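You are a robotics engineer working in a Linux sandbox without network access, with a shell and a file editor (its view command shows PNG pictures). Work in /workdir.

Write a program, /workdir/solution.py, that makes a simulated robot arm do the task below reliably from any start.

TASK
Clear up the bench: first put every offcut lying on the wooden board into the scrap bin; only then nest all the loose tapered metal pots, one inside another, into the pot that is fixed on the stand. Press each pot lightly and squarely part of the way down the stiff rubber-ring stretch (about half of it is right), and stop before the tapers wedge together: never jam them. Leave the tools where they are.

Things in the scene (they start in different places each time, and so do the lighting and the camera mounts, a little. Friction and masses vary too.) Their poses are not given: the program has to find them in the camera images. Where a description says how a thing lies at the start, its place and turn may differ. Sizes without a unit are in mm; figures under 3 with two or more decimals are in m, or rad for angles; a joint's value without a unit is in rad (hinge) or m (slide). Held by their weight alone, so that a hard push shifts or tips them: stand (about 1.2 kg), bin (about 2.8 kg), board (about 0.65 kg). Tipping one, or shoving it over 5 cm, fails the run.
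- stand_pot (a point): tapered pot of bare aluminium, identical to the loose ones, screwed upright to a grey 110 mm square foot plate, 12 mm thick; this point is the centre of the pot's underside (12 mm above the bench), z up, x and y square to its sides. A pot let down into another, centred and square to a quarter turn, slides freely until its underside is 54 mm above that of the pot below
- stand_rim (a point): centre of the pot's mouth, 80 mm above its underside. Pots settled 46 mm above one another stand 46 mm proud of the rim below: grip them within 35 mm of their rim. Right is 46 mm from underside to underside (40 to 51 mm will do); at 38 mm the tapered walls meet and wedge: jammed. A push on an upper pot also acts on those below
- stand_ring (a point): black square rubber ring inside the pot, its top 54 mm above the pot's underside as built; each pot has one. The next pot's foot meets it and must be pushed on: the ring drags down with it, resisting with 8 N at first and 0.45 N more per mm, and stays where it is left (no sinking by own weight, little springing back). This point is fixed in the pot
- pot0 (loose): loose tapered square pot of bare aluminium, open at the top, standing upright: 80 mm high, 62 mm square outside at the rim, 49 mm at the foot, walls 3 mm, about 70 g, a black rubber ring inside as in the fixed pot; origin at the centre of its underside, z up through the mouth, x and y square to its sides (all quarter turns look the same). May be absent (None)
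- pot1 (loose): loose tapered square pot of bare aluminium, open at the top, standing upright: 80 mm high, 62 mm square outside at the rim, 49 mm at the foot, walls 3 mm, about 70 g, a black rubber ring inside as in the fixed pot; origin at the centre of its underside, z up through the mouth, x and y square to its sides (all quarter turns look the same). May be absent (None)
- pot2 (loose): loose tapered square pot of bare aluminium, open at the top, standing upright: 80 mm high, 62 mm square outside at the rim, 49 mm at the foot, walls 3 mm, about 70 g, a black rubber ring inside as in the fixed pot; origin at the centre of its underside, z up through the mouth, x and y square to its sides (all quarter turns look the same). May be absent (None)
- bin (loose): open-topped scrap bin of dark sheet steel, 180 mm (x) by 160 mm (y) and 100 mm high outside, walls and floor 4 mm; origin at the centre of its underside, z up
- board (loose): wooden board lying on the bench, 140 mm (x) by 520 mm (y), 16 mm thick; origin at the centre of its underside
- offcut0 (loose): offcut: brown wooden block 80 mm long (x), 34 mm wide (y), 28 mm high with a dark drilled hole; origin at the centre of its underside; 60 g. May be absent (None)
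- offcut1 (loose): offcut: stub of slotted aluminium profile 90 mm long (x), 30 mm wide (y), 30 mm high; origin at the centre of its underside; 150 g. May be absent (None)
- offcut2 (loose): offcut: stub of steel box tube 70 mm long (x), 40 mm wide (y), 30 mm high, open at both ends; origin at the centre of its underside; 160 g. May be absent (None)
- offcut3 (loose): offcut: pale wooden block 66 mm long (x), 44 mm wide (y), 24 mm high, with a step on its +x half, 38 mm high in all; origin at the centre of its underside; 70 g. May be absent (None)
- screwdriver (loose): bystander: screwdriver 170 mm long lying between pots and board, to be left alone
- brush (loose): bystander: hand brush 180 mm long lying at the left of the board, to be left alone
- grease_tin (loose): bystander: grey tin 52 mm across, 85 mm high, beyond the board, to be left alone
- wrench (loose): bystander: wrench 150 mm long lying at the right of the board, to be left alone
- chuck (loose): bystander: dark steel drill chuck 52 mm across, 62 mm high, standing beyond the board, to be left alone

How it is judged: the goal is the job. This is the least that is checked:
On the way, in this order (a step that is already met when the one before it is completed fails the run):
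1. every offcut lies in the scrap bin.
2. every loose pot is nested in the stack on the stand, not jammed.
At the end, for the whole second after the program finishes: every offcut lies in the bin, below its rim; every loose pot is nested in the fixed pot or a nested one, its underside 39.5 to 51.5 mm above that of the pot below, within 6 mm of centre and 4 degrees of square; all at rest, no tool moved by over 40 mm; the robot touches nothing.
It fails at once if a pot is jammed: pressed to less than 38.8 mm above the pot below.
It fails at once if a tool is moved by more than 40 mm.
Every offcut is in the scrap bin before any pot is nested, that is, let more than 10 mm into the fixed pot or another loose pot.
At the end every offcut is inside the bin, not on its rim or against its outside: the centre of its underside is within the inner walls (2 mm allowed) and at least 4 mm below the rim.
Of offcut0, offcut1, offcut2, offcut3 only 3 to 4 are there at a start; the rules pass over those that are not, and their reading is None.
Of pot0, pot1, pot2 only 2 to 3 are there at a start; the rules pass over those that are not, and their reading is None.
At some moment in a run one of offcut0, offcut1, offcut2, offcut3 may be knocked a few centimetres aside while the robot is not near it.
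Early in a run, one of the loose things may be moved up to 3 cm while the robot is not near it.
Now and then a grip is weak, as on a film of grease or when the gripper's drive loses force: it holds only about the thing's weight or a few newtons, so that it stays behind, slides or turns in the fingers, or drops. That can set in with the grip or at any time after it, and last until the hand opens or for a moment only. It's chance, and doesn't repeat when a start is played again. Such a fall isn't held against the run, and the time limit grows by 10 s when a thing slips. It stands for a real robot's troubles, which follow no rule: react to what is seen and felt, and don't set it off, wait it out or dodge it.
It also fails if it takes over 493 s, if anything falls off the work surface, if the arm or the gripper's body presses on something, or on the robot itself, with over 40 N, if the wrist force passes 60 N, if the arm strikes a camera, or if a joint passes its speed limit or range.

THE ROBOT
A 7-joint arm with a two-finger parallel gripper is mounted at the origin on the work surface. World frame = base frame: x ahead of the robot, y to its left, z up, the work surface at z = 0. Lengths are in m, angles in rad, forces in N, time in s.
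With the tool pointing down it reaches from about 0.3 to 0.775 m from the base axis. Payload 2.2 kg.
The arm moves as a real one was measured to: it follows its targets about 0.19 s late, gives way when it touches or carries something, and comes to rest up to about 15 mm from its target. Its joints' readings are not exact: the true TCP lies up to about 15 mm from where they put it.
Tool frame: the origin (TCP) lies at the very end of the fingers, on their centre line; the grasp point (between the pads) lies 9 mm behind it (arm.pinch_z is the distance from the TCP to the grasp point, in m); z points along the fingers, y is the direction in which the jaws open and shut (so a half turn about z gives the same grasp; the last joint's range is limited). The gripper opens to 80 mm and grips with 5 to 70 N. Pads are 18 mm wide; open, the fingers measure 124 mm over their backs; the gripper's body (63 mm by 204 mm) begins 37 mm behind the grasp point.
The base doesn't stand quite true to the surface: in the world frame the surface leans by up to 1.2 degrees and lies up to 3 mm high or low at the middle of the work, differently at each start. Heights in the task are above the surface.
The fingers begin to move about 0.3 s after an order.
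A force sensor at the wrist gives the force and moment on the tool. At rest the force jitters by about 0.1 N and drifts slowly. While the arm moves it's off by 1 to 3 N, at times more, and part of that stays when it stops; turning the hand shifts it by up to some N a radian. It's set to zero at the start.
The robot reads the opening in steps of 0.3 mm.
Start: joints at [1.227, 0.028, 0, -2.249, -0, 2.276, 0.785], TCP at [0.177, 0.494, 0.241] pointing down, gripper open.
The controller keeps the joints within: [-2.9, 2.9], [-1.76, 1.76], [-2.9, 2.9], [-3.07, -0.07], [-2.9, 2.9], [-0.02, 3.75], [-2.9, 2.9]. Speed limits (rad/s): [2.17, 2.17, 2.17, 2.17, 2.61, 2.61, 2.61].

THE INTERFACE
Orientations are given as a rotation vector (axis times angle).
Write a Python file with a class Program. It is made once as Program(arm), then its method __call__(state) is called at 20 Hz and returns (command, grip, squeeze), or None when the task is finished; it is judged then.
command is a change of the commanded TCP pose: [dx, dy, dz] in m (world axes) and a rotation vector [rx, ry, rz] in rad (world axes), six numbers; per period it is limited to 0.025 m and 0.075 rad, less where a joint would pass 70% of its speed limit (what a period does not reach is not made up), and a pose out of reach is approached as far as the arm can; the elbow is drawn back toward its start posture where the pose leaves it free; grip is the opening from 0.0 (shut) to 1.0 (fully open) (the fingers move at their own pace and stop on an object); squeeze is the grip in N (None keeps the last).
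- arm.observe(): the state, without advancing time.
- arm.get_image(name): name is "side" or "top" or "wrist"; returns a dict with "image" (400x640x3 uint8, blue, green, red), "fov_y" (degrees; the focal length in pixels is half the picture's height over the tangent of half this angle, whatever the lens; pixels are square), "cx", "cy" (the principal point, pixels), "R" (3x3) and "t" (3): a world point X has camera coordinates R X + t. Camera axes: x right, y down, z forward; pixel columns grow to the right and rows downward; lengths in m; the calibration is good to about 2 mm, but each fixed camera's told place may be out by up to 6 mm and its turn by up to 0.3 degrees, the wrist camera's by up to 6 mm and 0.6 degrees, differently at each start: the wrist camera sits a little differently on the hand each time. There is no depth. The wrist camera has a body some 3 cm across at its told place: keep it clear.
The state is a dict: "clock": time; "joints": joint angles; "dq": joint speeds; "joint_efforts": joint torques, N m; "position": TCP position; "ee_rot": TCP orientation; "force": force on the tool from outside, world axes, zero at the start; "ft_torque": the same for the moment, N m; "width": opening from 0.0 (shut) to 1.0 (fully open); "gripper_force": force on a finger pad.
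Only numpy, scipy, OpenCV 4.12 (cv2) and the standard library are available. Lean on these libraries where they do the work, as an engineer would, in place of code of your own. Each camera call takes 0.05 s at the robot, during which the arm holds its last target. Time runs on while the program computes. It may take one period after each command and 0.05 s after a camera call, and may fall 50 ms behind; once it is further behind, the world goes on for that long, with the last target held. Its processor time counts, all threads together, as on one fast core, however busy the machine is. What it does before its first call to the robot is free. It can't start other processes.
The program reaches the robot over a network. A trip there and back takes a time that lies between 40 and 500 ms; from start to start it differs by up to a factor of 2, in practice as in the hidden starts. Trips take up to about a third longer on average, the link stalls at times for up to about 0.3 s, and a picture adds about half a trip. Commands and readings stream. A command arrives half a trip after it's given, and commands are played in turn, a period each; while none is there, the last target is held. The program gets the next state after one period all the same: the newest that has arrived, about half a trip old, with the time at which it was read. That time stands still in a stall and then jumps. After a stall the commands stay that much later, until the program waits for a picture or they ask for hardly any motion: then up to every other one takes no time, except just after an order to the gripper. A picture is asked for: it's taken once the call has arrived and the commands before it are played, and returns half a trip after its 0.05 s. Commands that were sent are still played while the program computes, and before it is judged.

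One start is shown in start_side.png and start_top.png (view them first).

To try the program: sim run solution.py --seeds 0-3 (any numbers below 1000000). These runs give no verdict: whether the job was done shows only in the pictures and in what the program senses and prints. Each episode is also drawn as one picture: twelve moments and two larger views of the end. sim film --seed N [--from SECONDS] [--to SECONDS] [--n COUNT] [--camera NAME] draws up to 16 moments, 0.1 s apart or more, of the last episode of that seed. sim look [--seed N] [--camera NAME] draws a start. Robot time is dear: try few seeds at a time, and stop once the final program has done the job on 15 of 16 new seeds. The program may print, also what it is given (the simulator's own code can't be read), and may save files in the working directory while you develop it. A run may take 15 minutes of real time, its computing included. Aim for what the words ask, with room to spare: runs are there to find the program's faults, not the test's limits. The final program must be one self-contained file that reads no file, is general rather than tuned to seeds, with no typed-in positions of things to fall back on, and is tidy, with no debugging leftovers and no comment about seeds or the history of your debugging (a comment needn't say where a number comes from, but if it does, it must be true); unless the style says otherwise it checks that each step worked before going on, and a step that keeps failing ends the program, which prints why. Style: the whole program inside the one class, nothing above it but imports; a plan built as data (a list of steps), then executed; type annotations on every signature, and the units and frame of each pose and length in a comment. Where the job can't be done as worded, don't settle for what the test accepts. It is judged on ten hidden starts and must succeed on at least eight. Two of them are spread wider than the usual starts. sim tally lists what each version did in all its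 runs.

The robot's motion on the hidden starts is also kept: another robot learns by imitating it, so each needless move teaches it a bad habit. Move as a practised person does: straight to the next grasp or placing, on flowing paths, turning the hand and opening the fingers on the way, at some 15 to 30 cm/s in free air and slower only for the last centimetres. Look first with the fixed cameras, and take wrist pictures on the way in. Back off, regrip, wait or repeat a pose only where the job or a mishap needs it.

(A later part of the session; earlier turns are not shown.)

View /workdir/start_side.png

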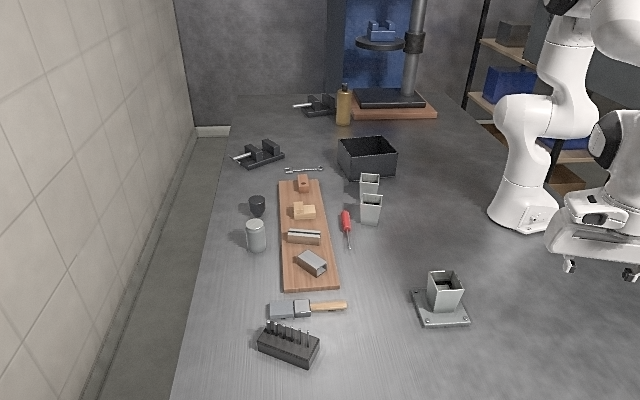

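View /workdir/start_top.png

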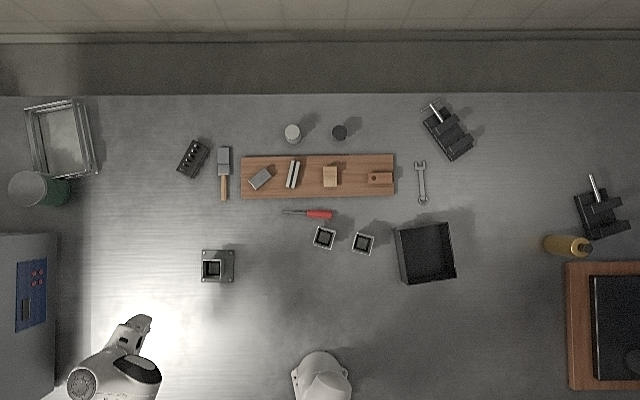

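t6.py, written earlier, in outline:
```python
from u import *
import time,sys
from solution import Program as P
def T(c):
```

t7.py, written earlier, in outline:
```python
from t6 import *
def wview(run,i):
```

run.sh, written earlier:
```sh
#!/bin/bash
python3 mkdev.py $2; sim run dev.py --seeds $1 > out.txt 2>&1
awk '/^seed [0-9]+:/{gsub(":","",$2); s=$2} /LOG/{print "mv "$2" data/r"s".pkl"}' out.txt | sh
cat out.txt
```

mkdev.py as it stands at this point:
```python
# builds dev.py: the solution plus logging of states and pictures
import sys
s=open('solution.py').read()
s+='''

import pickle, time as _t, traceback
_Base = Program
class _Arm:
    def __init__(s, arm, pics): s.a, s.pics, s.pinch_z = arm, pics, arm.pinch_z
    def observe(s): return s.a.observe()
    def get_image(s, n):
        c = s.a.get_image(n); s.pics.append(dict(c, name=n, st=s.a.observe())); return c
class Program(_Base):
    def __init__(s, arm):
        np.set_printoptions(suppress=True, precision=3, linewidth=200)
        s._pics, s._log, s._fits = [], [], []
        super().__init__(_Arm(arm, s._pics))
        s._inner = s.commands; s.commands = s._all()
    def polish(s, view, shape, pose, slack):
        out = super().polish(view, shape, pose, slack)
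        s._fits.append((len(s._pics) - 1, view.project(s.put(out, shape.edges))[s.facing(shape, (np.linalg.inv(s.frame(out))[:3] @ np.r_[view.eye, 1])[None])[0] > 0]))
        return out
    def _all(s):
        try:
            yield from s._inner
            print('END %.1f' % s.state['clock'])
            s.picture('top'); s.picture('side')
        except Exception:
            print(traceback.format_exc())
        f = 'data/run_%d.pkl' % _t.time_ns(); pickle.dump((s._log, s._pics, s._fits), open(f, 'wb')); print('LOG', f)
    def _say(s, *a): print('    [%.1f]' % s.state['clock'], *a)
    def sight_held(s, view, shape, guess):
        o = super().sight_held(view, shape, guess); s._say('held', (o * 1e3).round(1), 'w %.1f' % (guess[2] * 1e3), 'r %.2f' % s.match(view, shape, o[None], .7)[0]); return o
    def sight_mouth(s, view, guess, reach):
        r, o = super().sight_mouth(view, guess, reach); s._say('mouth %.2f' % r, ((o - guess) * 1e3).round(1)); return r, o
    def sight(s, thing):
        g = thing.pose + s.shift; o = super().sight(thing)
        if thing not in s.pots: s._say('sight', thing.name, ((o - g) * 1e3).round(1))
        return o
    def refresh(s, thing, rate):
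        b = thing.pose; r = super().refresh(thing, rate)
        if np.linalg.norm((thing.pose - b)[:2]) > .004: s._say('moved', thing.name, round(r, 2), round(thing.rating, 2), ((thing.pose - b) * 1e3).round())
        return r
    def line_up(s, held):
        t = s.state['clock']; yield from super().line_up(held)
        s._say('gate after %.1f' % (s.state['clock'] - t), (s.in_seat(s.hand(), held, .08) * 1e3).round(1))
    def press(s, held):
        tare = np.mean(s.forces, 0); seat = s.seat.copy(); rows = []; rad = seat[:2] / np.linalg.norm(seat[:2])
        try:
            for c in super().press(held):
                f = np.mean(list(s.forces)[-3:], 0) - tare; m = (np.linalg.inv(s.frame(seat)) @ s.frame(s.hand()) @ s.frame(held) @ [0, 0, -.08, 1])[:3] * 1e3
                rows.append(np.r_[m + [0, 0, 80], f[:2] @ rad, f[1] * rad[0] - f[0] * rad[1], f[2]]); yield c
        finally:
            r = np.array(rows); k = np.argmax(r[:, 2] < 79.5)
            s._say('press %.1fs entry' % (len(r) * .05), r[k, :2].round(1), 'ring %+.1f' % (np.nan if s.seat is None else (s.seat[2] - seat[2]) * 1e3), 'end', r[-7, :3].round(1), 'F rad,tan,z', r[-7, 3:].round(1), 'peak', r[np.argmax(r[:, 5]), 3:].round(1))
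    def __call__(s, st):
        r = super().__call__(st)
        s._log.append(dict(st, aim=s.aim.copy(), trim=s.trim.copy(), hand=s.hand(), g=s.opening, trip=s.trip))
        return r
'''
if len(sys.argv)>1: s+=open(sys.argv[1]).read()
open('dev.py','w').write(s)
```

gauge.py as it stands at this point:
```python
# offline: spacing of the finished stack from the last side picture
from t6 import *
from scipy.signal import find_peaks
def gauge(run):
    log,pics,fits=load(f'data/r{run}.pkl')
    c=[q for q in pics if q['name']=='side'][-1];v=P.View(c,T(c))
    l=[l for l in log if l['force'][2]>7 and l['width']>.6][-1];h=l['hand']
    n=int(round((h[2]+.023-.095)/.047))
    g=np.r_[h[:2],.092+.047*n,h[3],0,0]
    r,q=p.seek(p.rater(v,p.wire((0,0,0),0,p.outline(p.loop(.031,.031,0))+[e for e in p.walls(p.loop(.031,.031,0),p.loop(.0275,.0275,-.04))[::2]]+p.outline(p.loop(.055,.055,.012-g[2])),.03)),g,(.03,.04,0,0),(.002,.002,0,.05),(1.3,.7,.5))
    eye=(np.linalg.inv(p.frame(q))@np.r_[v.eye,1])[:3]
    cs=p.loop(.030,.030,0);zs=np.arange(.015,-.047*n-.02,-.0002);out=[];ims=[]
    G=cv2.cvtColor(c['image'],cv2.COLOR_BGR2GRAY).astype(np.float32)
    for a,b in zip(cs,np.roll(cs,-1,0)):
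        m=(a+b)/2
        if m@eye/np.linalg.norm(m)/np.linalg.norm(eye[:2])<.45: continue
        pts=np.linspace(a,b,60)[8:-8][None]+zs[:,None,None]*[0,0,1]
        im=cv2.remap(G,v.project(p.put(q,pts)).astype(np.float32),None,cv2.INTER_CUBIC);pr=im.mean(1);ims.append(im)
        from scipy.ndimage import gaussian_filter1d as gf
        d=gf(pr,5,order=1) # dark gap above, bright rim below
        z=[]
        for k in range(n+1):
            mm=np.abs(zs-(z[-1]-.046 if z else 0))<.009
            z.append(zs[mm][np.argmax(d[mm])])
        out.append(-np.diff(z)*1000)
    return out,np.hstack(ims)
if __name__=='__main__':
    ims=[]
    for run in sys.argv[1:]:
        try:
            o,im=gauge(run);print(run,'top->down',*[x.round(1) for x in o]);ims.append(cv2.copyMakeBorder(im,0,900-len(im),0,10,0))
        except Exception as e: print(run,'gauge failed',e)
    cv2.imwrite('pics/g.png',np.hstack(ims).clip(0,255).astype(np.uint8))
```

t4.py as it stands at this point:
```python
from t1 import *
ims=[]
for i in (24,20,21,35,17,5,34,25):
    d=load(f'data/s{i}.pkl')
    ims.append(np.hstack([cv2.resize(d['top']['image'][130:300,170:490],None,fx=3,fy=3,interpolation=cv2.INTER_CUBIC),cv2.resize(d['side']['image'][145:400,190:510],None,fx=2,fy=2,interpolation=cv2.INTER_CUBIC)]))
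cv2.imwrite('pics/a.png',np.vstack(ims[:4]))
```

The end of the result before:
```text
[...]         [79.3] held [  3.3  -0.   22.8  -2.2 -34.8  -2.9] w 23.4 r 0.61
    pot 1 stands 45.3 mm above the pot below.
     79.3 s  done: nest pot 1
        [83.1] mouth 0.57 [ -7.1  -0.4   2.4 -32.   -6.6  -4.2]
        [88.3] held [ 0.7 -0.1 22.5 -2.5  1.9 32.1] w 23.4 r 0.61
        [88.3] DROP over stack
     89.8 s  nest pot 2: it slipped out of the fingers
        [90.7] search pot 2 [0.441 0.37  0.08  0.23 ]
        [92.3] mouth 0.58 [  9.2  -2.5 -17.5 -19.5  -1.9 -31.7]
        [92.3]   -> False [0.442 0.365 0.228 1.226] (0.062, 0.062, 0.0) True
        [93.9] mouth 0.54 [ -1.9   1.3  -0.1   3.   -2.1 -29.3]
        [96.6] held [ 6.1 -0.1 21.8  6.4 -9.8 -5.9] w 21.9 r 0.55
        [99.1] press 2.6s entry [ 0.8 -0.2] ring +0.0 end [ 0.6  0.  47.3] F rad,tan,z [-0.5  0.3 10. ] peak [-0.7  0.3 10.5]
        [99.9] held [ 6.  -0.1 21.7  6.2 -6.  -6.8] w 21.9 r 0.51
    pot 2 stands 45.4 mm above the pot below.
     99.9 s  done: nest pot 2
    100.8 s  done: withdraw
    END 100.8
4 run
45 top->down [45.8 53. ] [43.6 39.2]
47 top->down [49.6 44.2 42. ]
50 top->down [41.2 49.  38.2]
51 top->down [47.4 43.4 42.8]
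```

```bash
cd /workdir && python3 - <<'E'
s=open('mkdev.py').read()
s=s.replace("r = np.array(rows); k","r = np.array(rows[:1] * 7 + rows); k")
s=s.replace("            s.picture('top'); s.picture('side')\n","            s.picture('top'); s.picture('side')\n            yield from s._inspect()\n")
s=s.replace("    def _say(","""    def _inspect(s):
        if s.seat is None or s.pots: return
        o = []
        for k in range(4):
            a = s.nearest(s.seat[3] + k * np.pi / 2, s.easy_yaw(s.seat), 2 * np.pi); n = np.array([np.cos(a), np.sin(a)])
            o.append((.3 * abs(a - s.aim[3]), np.r_[s.stack.pose[:2] + .08 * n, s.stack.pose[2] + .012, a, -.75 * n[1], .75 * n[0]]))
        g = s.best_pose(o, None, .08) + s.shift
        yield from s.follow(s.raised(s.aim, .02)); yield from s.travel(g); yield from s.hold(.5)
        v = s.picture('wrist'); s._pics[-1].update(insp=(v.to_camera, np.r_[s.seat[:3], g[3], 0, 0]))
    def _say(""")
open('mkdev.py','w').write(s)
E
cat > insp.py <<'E'
from t6 import *
ims=[]
for run in sys.argv[1:]:
    log,pics,fits=load(f'data/r{run}.pkl');c=pics[-1]
    if 'insp' not in c: continue
    tc,top=c['insp'];v=P.View(c,tc)
    ys=np.arange(-.04,.04,.0002);zs=np.arange(.015,-.16,-.0002)
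    g=np.stack(np.broadcast_arrays(.031,ys[None],zs[:,None]),-1)
    im=cv2.remap(c['image'],v.project(p.put(top,g)).astype(np.float32),None,cv2.INTER_CUBIC);im=cv2.normalize(im,None,0,255,cv2.NORM_MINMAX)
    for k in range(0,len(zs),10): im[k,:(24 if k%50==0 else 8)]=(0,255,0);im[k,-(24 if k%50==0 else 8):]=(0,255,0)
    cv2.putText(im,run,(30,20),0,.7,(0,255,255),2);ims.append(im)
cv2.imwrite('pics/a.png',np.hstack(ims))
E
./run.sh 52-55 | grep -v -e "done: bin" -e "] held"; export OMP_NUM_THREADS=1; python3 gauge.py 52 53 54 55; python3 insp.py 52 53 54 55
```

View /workdir/pics/a.png

```text
seed 52: ran (63.73 s, 1.33 s of it while the program computed)
  peaks (forces smoothed over 0.04 s; joint_speed as a share of its limit): {'wrist_N': 12.05, 'joint_speed': 0.39}
    Found 2 loose pots and the profile, tube, stepped block.
      1.7 s  done: survey the bench
        [5.2] sight tube [  3.9  -0.9   7.3  -0.9 -28.9   3.1]
        [13.8] sight stepped block [ -0.5  -6.8  -3.5 -16.1 -27.5 -10.8]
        [21.4] sight profile [ -1.6  -0.4  -1.3   6.3 -26.8 -19.6]
     26.2 s  done: check that the board is clear
        [28.8] mouth 0.58 [-0.   5.5  1.1  6.7 -5.5 -5.6]
        [33.2] mouth 0.67 [  6.2   2.6   3.2 -64.7  -2.1  -4.9]
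        [36.4] gate after 3.2 [-0.5 -1.4  4.4]
        [40.5] press 4.4s entry [-2.3 -0.6] ring +2.0 end [ 0.4  1.3 49.2] F rad,tan,z [-1.3  0.5 12.3] peak [-0.6  0.4 12.5]
    pot 2 stands 47.3 mm above the pot below.
     41.1 s  done: nest pot 2
        [44.7] mouth 0.58 [ -4.5   0.9  -0.6 -31.3  -1.2  -1.4]
        [52.4] gate after 2.6 [-1.2 -1.3  4.8]
        [56.3] press 4.3s entry [ 0.9 -1. ] ring +0.1 end [-0.4 -0.5 47.3] F rad,tan,z [-0.4  0.3 11.1] peak [-0.2  0.2 11.2]
    pot 1 stands 47.0 mm above the pot below.
     56.9 s  done: nest pot 1
     57.7 s  done: withdraw
    END 57.7
seed 53: ran (87.73 s, 2.0 s of it while the program computed)
  peaks (forces smoothed over 0.04 s; joint_speed as a share of its limit): {'wrist_N': 13.6, 'joint_speed': 0.66}
    Found 3 loose pots and the profile, drilled block, tube.
      2.5 s  done: survey the bench
        [6.2] sight profile [  8.8  -4.3   3.9   4.6 -43.3  -7.3]
        [14.6] sight drilled block [ -2.3   0.2   1.2  -5.4 -26.4  -1.3]
        [22.4] sight tube [ -1.5  -0.8   3.1  14.6 -30.8   1.4]
     28.1 s  done: check that the board is clear
        [31.3] mouth 0.64 [  0.6   5.1   0.3 -93.4 -28.   15.3]
        [35.8] mouth 0.66 [-8.4 -1.   3.7 24.6 -1.4 -1. ]
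        [38.8] gate after 3.0 [ 0.3 -1.1  1.2]
        [40.1] press 1.7s entry [ 0.3 -1.1] ring +nan end [-1.  -0.5 79.8] F rad,tan,z [-1.3  0.2  6.4] peak [-2.   0.   9.5]
     40.1 s  nest pot 2: its foot caught on the way in
        [42.4] mouth 0.73 [-0.7 -0.3 -0.8 -0.4 -5.4  1.6]
        [45.5] gate after 3.1 [-0.7  0.   2. ]
        [49.8] press 4.6s entry [ 1.  -0.7] ring +1.2 end [ 1.5 -4.2 48.5] F rad,tan,z [-0.7  0.9 13.1] peak [-0.5  0.7 13.9]
    pot 2 stands 45.9 mm above the pot below.
     50.6 s  done: nest pot 2
        [53.7] mouth 0.54 [  3.   -1.9  -0.7 103.7 -12.1  13.7]
        [60.9] gate after 2.4 [1.8 1.3 6.6]
        [65.0] press 4.5s entry [-0.9 -0.5] ring -0.1 end [-1.9 -0.5 47.1] F rad,tan,z [-0.5 -0.2 12.3] peak [-0.3  0.1 12.9]
    pot 3 stands 45.4 mm above the pot below.
     65.8 s  done: nest pot 3
        [69.4] mouth 0.66 [ 1.1  2.8 -1.1 21.8 -3.4 -6.2]
        [76.0] gate after 1.4 [0.6 1.1 5. ]
        [79.8] press 4.2s entry [1.8 1.5] ring -0.4 end [-2.2 -0.5 46.9] F rad,tan,z [-1.9 -0.4 12.3] peak [-1.5 -0.4 12.9]
    pot 1 stands 45.8 mm above the pot below.
     80.7 s  done: nest pot 1
     81.5 s  done: withdraw
    END 81.5
seed 54: ran (69.77 s, 1.62 s of it while the program computed)
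  peaks (forces smoothed over 0.04 s; joint_speed as a share of its limit): {'wrist_N': 13.33, 'joint_speed': 0.53}
    Found 2 loose pots and the profile, tube, drilled block, stepped block.
      1.8 s  done: survey the bench
        [4.6] sight tube [  3.9  -5.5   7.9   2.7 -21.   -5. ]
        [14.5] sight profile [ -1.4  -0.2  -4.2  20.3 -66.4 -18.4]
        [22.7] sight drilled block [-5.4 -0.9  0.3 -5.3  1.2 26.5]
        [29.9] sight stepped block [-1.1 -0.5 -2.3 48.  32.8  0.2]
     34.7 s  done: check that the board is clear
        [38.2] mouth 0.56 [  8.    5.9   4.  -55.8   7.1  -1.2]
        [41.7] mouth 0.60 [  1.5  -1.8   2.9 -34.2   1.4  -0.3]
        [43.9] gate after 2.2 [-0.9 -0.8  4.4]
        [48.2] press 4.7s entry [-2.5  0.8] ring +1.6 end [ 0.5 -0.  48.8] F rad,tan,z [-1.3  0.3 13. ] peak [-1.1  0.4 13.4]
    pot 2 stands 47.1 mm above the pot below.
     48.8 s  done: nest pot 2
        [52.4] mouth 0.67 [ -8.3  -3.3  -3.9 -47.9   3.   -2.1]
        [58.9] gate after 1.3 [-1.7  0.1  5. ]
        [62.5] press 4.0s entry [-3.5 -0.3] ring +0.3 end [ 0.2 -2.2 47.6] F rad,tan,z [-1.7 -0.3 11.5] peak [-1.6 -0.2 12. ]
    pot 1 stands 46.9 mm above the pot below.
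     63.1 s  done: nest pot 1
     63.9 s  done: withdraw
    END 63.9
seed 55: ran (83.15 s, 2.12 s of it while the program computed)
  peaks (forces smoothed over 0.04 s; joint_speed as a share of its limit): {'wrist_N': 13.18, 'joint_speed': 0.45}
    Found 3 loose pots and the drilled block, profile, tube, stepped block.
      2.2 s  done: survey the bench
        [5.5] sight stepped block [ 11.6 -11.    4.7  51.7 -35.    7.6]
        [15.5] sight tube [ -2.   -0.9  -0.2  13.3 -16.3  -0.9]
        [23.5] sight profile [ -3.5  -3.8  -0.5  33.2 -93.3  -1.1]
        [30.3] sight drilled block [ 1.4  0.7  3.3 22.8 -8.8 -8.6]
     35.1 s  done: check that the board is clear
        [38.5] mouth 0.66 [  2.2   7.3  -2.6  56.5 -11.8   4.3]
        [42.3] mouth 0.65 [ 2.4  0.3  0.1 11.2  1.4 -1.3]
        [44.9] gate after 2.6 [-0.1  2.   7.2]
        [48.5] press 4.0s entry [-0.9  0.5] ring +1.4 end [ 2.6 -1.3 48.7] F rad,tan,z [-1.5  1.7 13. ] peak [-1.2  1.3 13.4]
    pot 2 stands 46.1 mm above the pot below.
     49.2 s  done: nest pot 2
        [52.0] mouth 0.66 [  2.5  -1.7   1.6  33.4 -13.1  -3.6]
        [58.1] gate after 1.8 [-0.2  0.9  7.1]
        [61.7] press 4.0s entry [-0.9 -1.6] ring -0.0 end [-0.5 -0.4 47.4] F rad,tan,z [-1.1  0.6 11.1] peak [-1.   0.4 11.6]
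    pot 3 stands 46.0 mm above the pot below.
     62.4 s  done: nest pot 3
        [65.8] mouth 0.61 [ -3.9  -1.5   0.9 -15.9 -12.4   0.5]
        [72.1] gate after 1.5 [0.2 1.1 7.4]
        [75.8] press 4.1s entry [ 0.1 -1.8] ring -0.1 end [-0.7  0.3 47.3] F rad,tan,z [-1.   0.2 11.3] peak [-1.1  0.2 11.7]
    pot 1 stands 45.8 mm above the pot below.
     76.5 s  done: nest pot 1
     77.3 s  done: withdraw
    END 77.3
4 run
52 top->down [50.4 46.4]
53 top->down [49.  46.2 43. ]
54 top->down [50.4 47.2] [51.6 44.8]
55 top->down [49.2 45.4 43.4]
```

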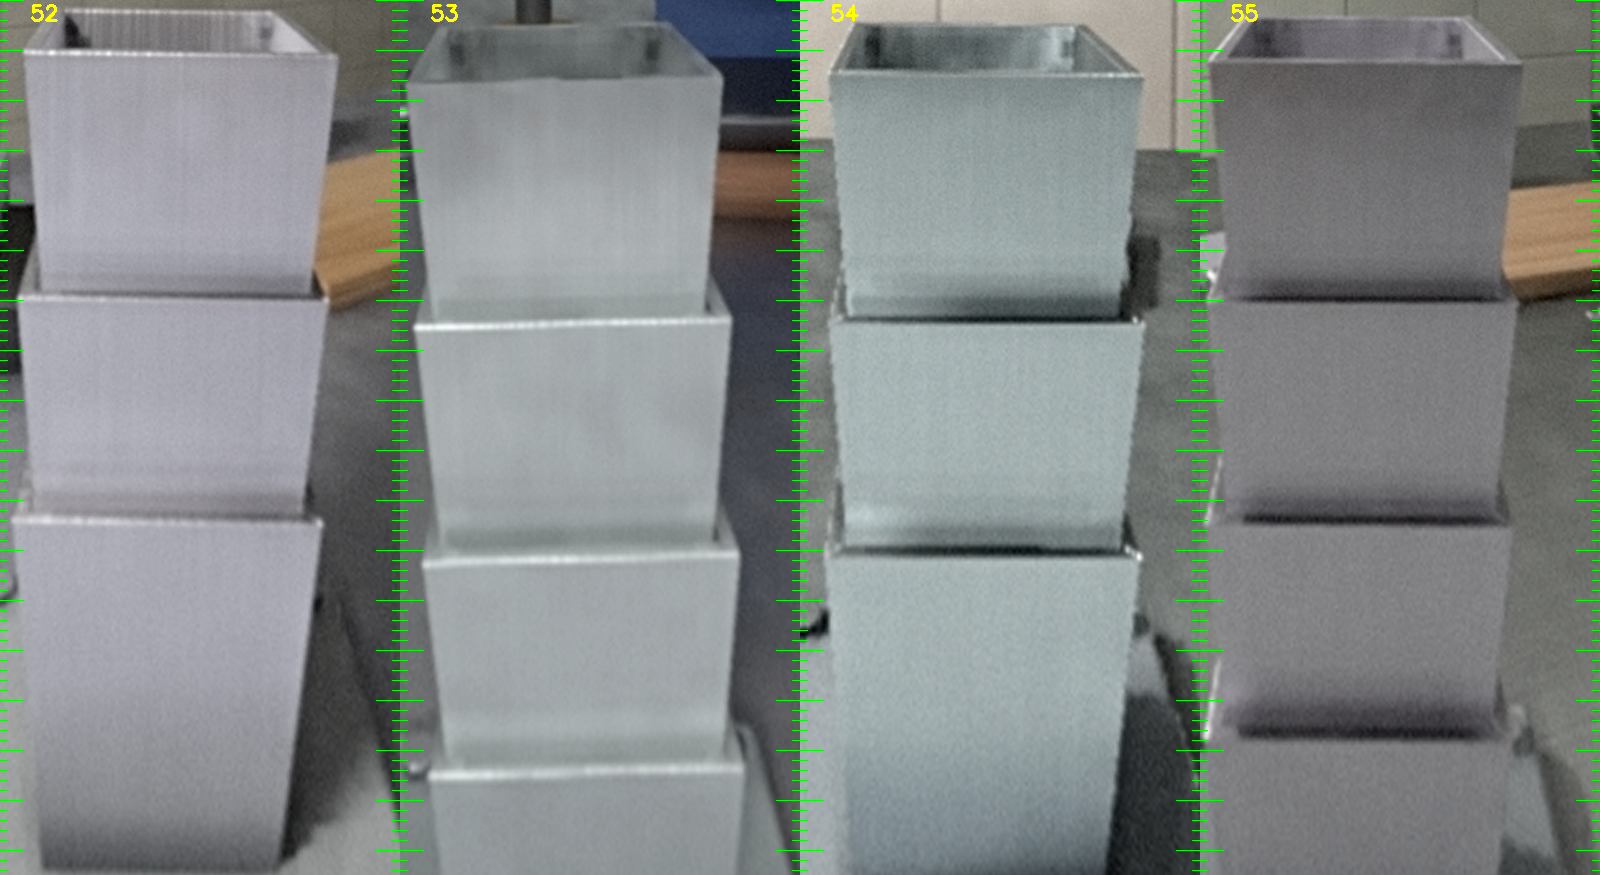

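```bash
cd /workdir && export OMP_NUM_THREADS=1 && cat > t16.py <<'E'
from t6 import *
W,H=480,400;ims=[]
for run in sys.argv[1:]:
    log,pics,fits=load(f'data/r{run}.pkl');F=np.array([l['force'] for l in log]);z=np.array([l['hand'][2] for l in log]);M=np.array([l['ft_torque'] for l in log])
    im=np.full((H,W,3),255,np.uint8);P2=lambda d,f:np.c_[(np.array(d)+4)*32,H-(np.array(f)+1)*24].astype(np.int32)
    for f in range(0,16,2): cv2.polylines(im,[P2([-4,11],[f,f])],False,(225,225,225))
    for d in range(0,11,2): cv2.polylines(im,[P2([d,d],[-1,16])],False,(225,225,225))
    cv2.polylines(im,[P2([0,0,10],[0,8,12.5])],False,(0,0,0))
    i=0;k=0
    while i<len(log):
        if F[i,2]>8.5 and log[i]['width']>.7 and log[i]['g']==0:
            j=i
            while F[j,2]>2: j+=1
            a=i
            while F[a,2]>1: a-=1
            tare=F[a-20:a-5].mean(0);b=a+np.argmax(F[a:j,2]-tare[2]>4);d=(z[b]-z[a-8:j+12])*1e3;f=F[a-8:j+12]-tare
            col=[(0,0,255),(0,160,0),(255,0,0),(200,0,200)][k%4];cv2.polylines(im,[P2(d,f[:,2])],False,col,2,cv2.LINE_AA);cv2.polylines(im,[P2(d,np.hypot(f[:,0],f[:,1]))],False,col,1,cv2.LINE_AA)
            m=a+np.argmax(F[a:j,2]);print(run,k,'torque',(M[m]-M[a-20:a-5].mean(0)).round(2),'F',F[m]-tare,'after',F[min(j+25,len(F)-1)]-tare)
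            k+=1;i=j
        i+=1
    cv2.putText(im,run,(5,20),0,.7,0,2);ims.append(im)
cv2.imwrite('pics/a.png',np.vstack([np.hstack(ims[i:i+4]) for i in range(0,len(ims),4)]))
E
python3 t16.py 40 41 42 43 52 53 54 55
```

View /workdir/pics/a.png

```text
40 0 torque [-0.89  0.69  0.04] F [-3.76 -3.12 13.06] after [-0.76 -0.52  1.03]
40 1 torque [-0.4   0.3  -0.03] F [-1.21 -1.36 11.82] after [ 0.72 -0.24  0.25]
40 2 torque [-0.32  0.23 -0.02] F [-0.89 -0.81 11.89] after [ 0.08 -0.33 -0.27]
41 0 torque [ 0.34  0.68 -0.03] F [-1.48  1.82 12.65] after [ 1.02 -0.87  0.06]
41 1 torque [ 0.35  0.64 -0.01] F [-2.09  1.48 10.95] after [-0.08 -0.07 -0.86]
42 0 torque [0.35 0.39 0.04] F [-1.1   1.37 12.02] after [-0.4  -0.24  0.67]
42 1 torque [0.47 0.69 0.15] F [-2.04  1.84 12.63] after [-0.17 -0.02  0.46]
42 2 torque [0.36 0.43 0.03] F [-1.05  0.79 10.61] after [-0.34 -0.31 -1.04]
43 0 torque [0.21 0.76 0.02] F [-2.33  1.35 11.98] after [-1.02 -1.49  0.94]
43 1 torque [ 0.44  0.83 -0.12] F [-2.53  2.24 12.62] after [-0.37  0.68  0.06]
52 0 torque [-0.33  0.17  0.05] F [-1.11 -0.61 12.38] after [ 0.03 -1.01  0.93]
52 1 torque [-0.03  0.02 -0.07] F [-0.48  0.26 11.07] after [-0.09 -0.06  0.81]
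53 0 torque [ 0.38  0.67 -0.05] F [-1.31  1.68  9.91] after [ 0.8   0.01 -0.28]
53 1 torque [0.08 0.97 0.07] F [-1.61  0.41 13.75] after [-2.04 -2.29 -0.1 ]
53 2 torque [0.11 0.16 0.05] F [-0.14  0.1  12.94] after [-1.29  0.06  1.44]
53 3 torque [0.23 0.51 0.08] F [-1.32  0.71 12.89] after [-0.05  0.01  0.63]
54 0 torque [-0.15  0.1   0.1 ] F [-1.24 -0.43 13.89] after [ 0.08 -0.35  0.39]
54 1 torque [-0.31  0.18  0.08] F [-1.28 -1.47 11.74] after [-0.46 -0.42  0.8 ]
55 0 torque [-0.48  0.4  -0.02] F [-1.21 -0.24 13.37] after [ 0.73 -0.04  1.06]
55 1 torque [-0.3   0.35 -0.07] F [-1.16 -0.42 11.86] after [0.77 0.27 1.44]
55 2 torque [-0.26  0.23 -0.05] F [-0.78 -0.23 11.61] after [-0.11  0.36  0.68]
```

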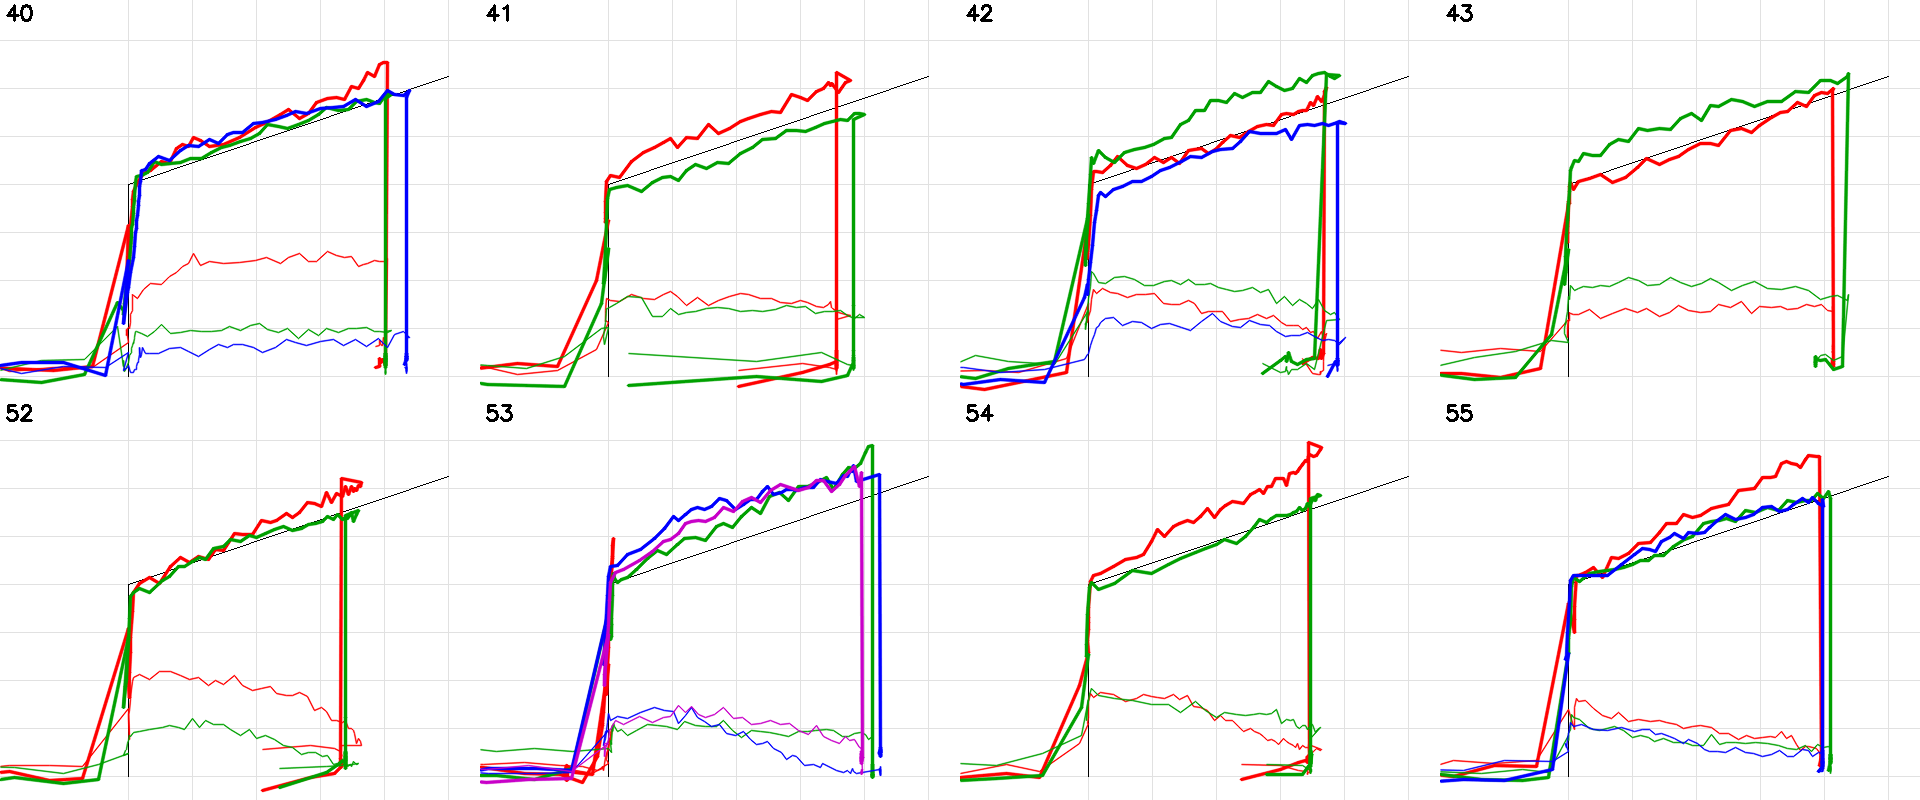

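```bash
cd /workdir && export OMP_NUM_THREADS=1 OPENBLAS_NUM_THREADS=1 && cat > t17.py <<'E'
from t7 import *
ims=[]
for run in (40,41,42,43,52,53,54,55,51,47,50,48,6,7):
    log,pics,fits=load(f'data/r{run}.pkl');seat=None;rows=[]
    for i,c in enumerate(pics[:-1]):
        if c['name']!='wrist' or i<4: continue
        prev=[l for l in log if l['clock']<c['st']['clock']-1e-6][-1]
        if not 57<c['st']['width']*80 or not 57<prev['width']*80<62: continue
        v,h=wview(run,i);p.mount=v.mount;p.state=prev;tc=v.to_camera
        rel=prev['g']>0.07
        held=p.sight_held(v,p.pot_top if rel else p.pot,p.gripped_pose())
        m=p.pose_of(p.frame(h)@p.frame(held),0)
        if rel: seat=np.r_[m[:4],0,0];continue
        if seat is None or np.linalg.norm(m[:2]-seat[:2])>.02 or not .09<m[2]-seat[2]<.112: continue
        sil=cv2.convexHull(v.project(p.put(held,p.pot_corners)).astype(np.int32))
        v.unhidden=cv2.erode(cv2.fillConvexPoly(v.unhidden,sil,0.),np.ones((7,7)));v.place(tc)
        o=[]
        for d in ((0,0),(.003,.003),(-.003,-.003)):
            g=seat+[*d,0,0,0,0];rate=p.rater(v,p.mouth)
            r,q=p.seek(rate,g,(.005,.005),(.001,.001),(1.5,1.,.7));q=p.polish(v,p.mouth,q,(.005,.005,.0002,.005,.001,.001))
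            o.append((np.linalg.inv(p.frame(seat))@p.frame(q))[:2,3]*1e3)
        print(run,i,'r %.2f'%r,*o);im=v.im.copy();draw(im,v,p.mouth,q);ims.append(im[100:260,180:420])
ims=[cv2.resize(i,None,fx=1.5,fy=1.5) for i in ims];ims+=[ims[0]*0]*(-len(ims)%5)
cv2.imwrite('pics/a.png',np.vstack([np.hstack(ims[i:i+5]) for i in range(0,len(ims),5)]))
E
python3 t17.py
```

View /workdir/pics/a.png

```text
40 15 r 0.48 [-0.71 -3.38] [-0.71 -3.38] [-0.71 -3.38]
40 18 r 0.50 [-0.16 -3.04] [-0.16 -3.04] [-0.16 -3.04]
41 17 r 0.44 [-4.31 -0.03] [-4.35 -2.76] [-4.31 -0.03]
42 17 r 0.49 [ 1.69 -1.56] [ 1.69 -1.56] [ 1.69 -1.56]
42 21 r 0.46 [0.78 0.25] [0.78 0.25] [0.78 0.25]
43 15 r 0.38 [-4.51  2.75] [-4.96 -1.8 ] [-4.51  2.75]
52 15 r 0.48 [-1.22 -3.42] [-1.22 -3.42] [-1.22 -3.42]
53 16 r 0.46 [-2.34  1.2 ] [-2.34  1.2 ] [-2.34  1.2 ]
53 19 r 0.29 [2.11 2.17] [-0.91 -2.38] [2.11 2.17]
54 17 r 0.52 [-2.64 -2.01] [-2.64 -2.01] [-2.64 -2.01]
55 17 r 0.41 [-3.53 -0.67] [-3.53 -0.67] [-3.48  2.69]
55 20 r 0.45 [-4.   -0.21] [-4.   -0.21] [ 6.2 -0.3]
51 18 r 0.47 [-1.66 -2.02] [-1.66 -2.02] [-1.66 -2.02]
51 24 r 0.49 [-1.61 -1.47] [-1.61 -1.47] [-1.61 -1.47]
47 20 r 0.49 [ 2.74 -0.06] [ 2.74 -0.06] [ 2.74 -0.06]
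47 26 r 0.48 [1.95 0.6 ] [1.95 0.6 ] [1.95 0.6 ]
50 22 r 0.37 [-5.64 -0.02] [-5.64 -5.09] [-5.64 -0.02]
50 28 r 0.30 [-3.26  0.97] [-3.26  0.43] [-3.26  0.97]
48 21 r 0.39 [-2.92  0.57] [-2.92  0.57] [-2.92  0.57]
6 19 r 0.49 [-2.25  2.24] [-2.25  2.24] [-2.25  2.24]
6 20 r 0.46 [-1.9  -0.94] [-1.9  -0.94] [-1.9  -0.94]
6 25 r 0.50 [-1.72 -3.57] [-1.8   0.12] [-1.72 -3.57]
```

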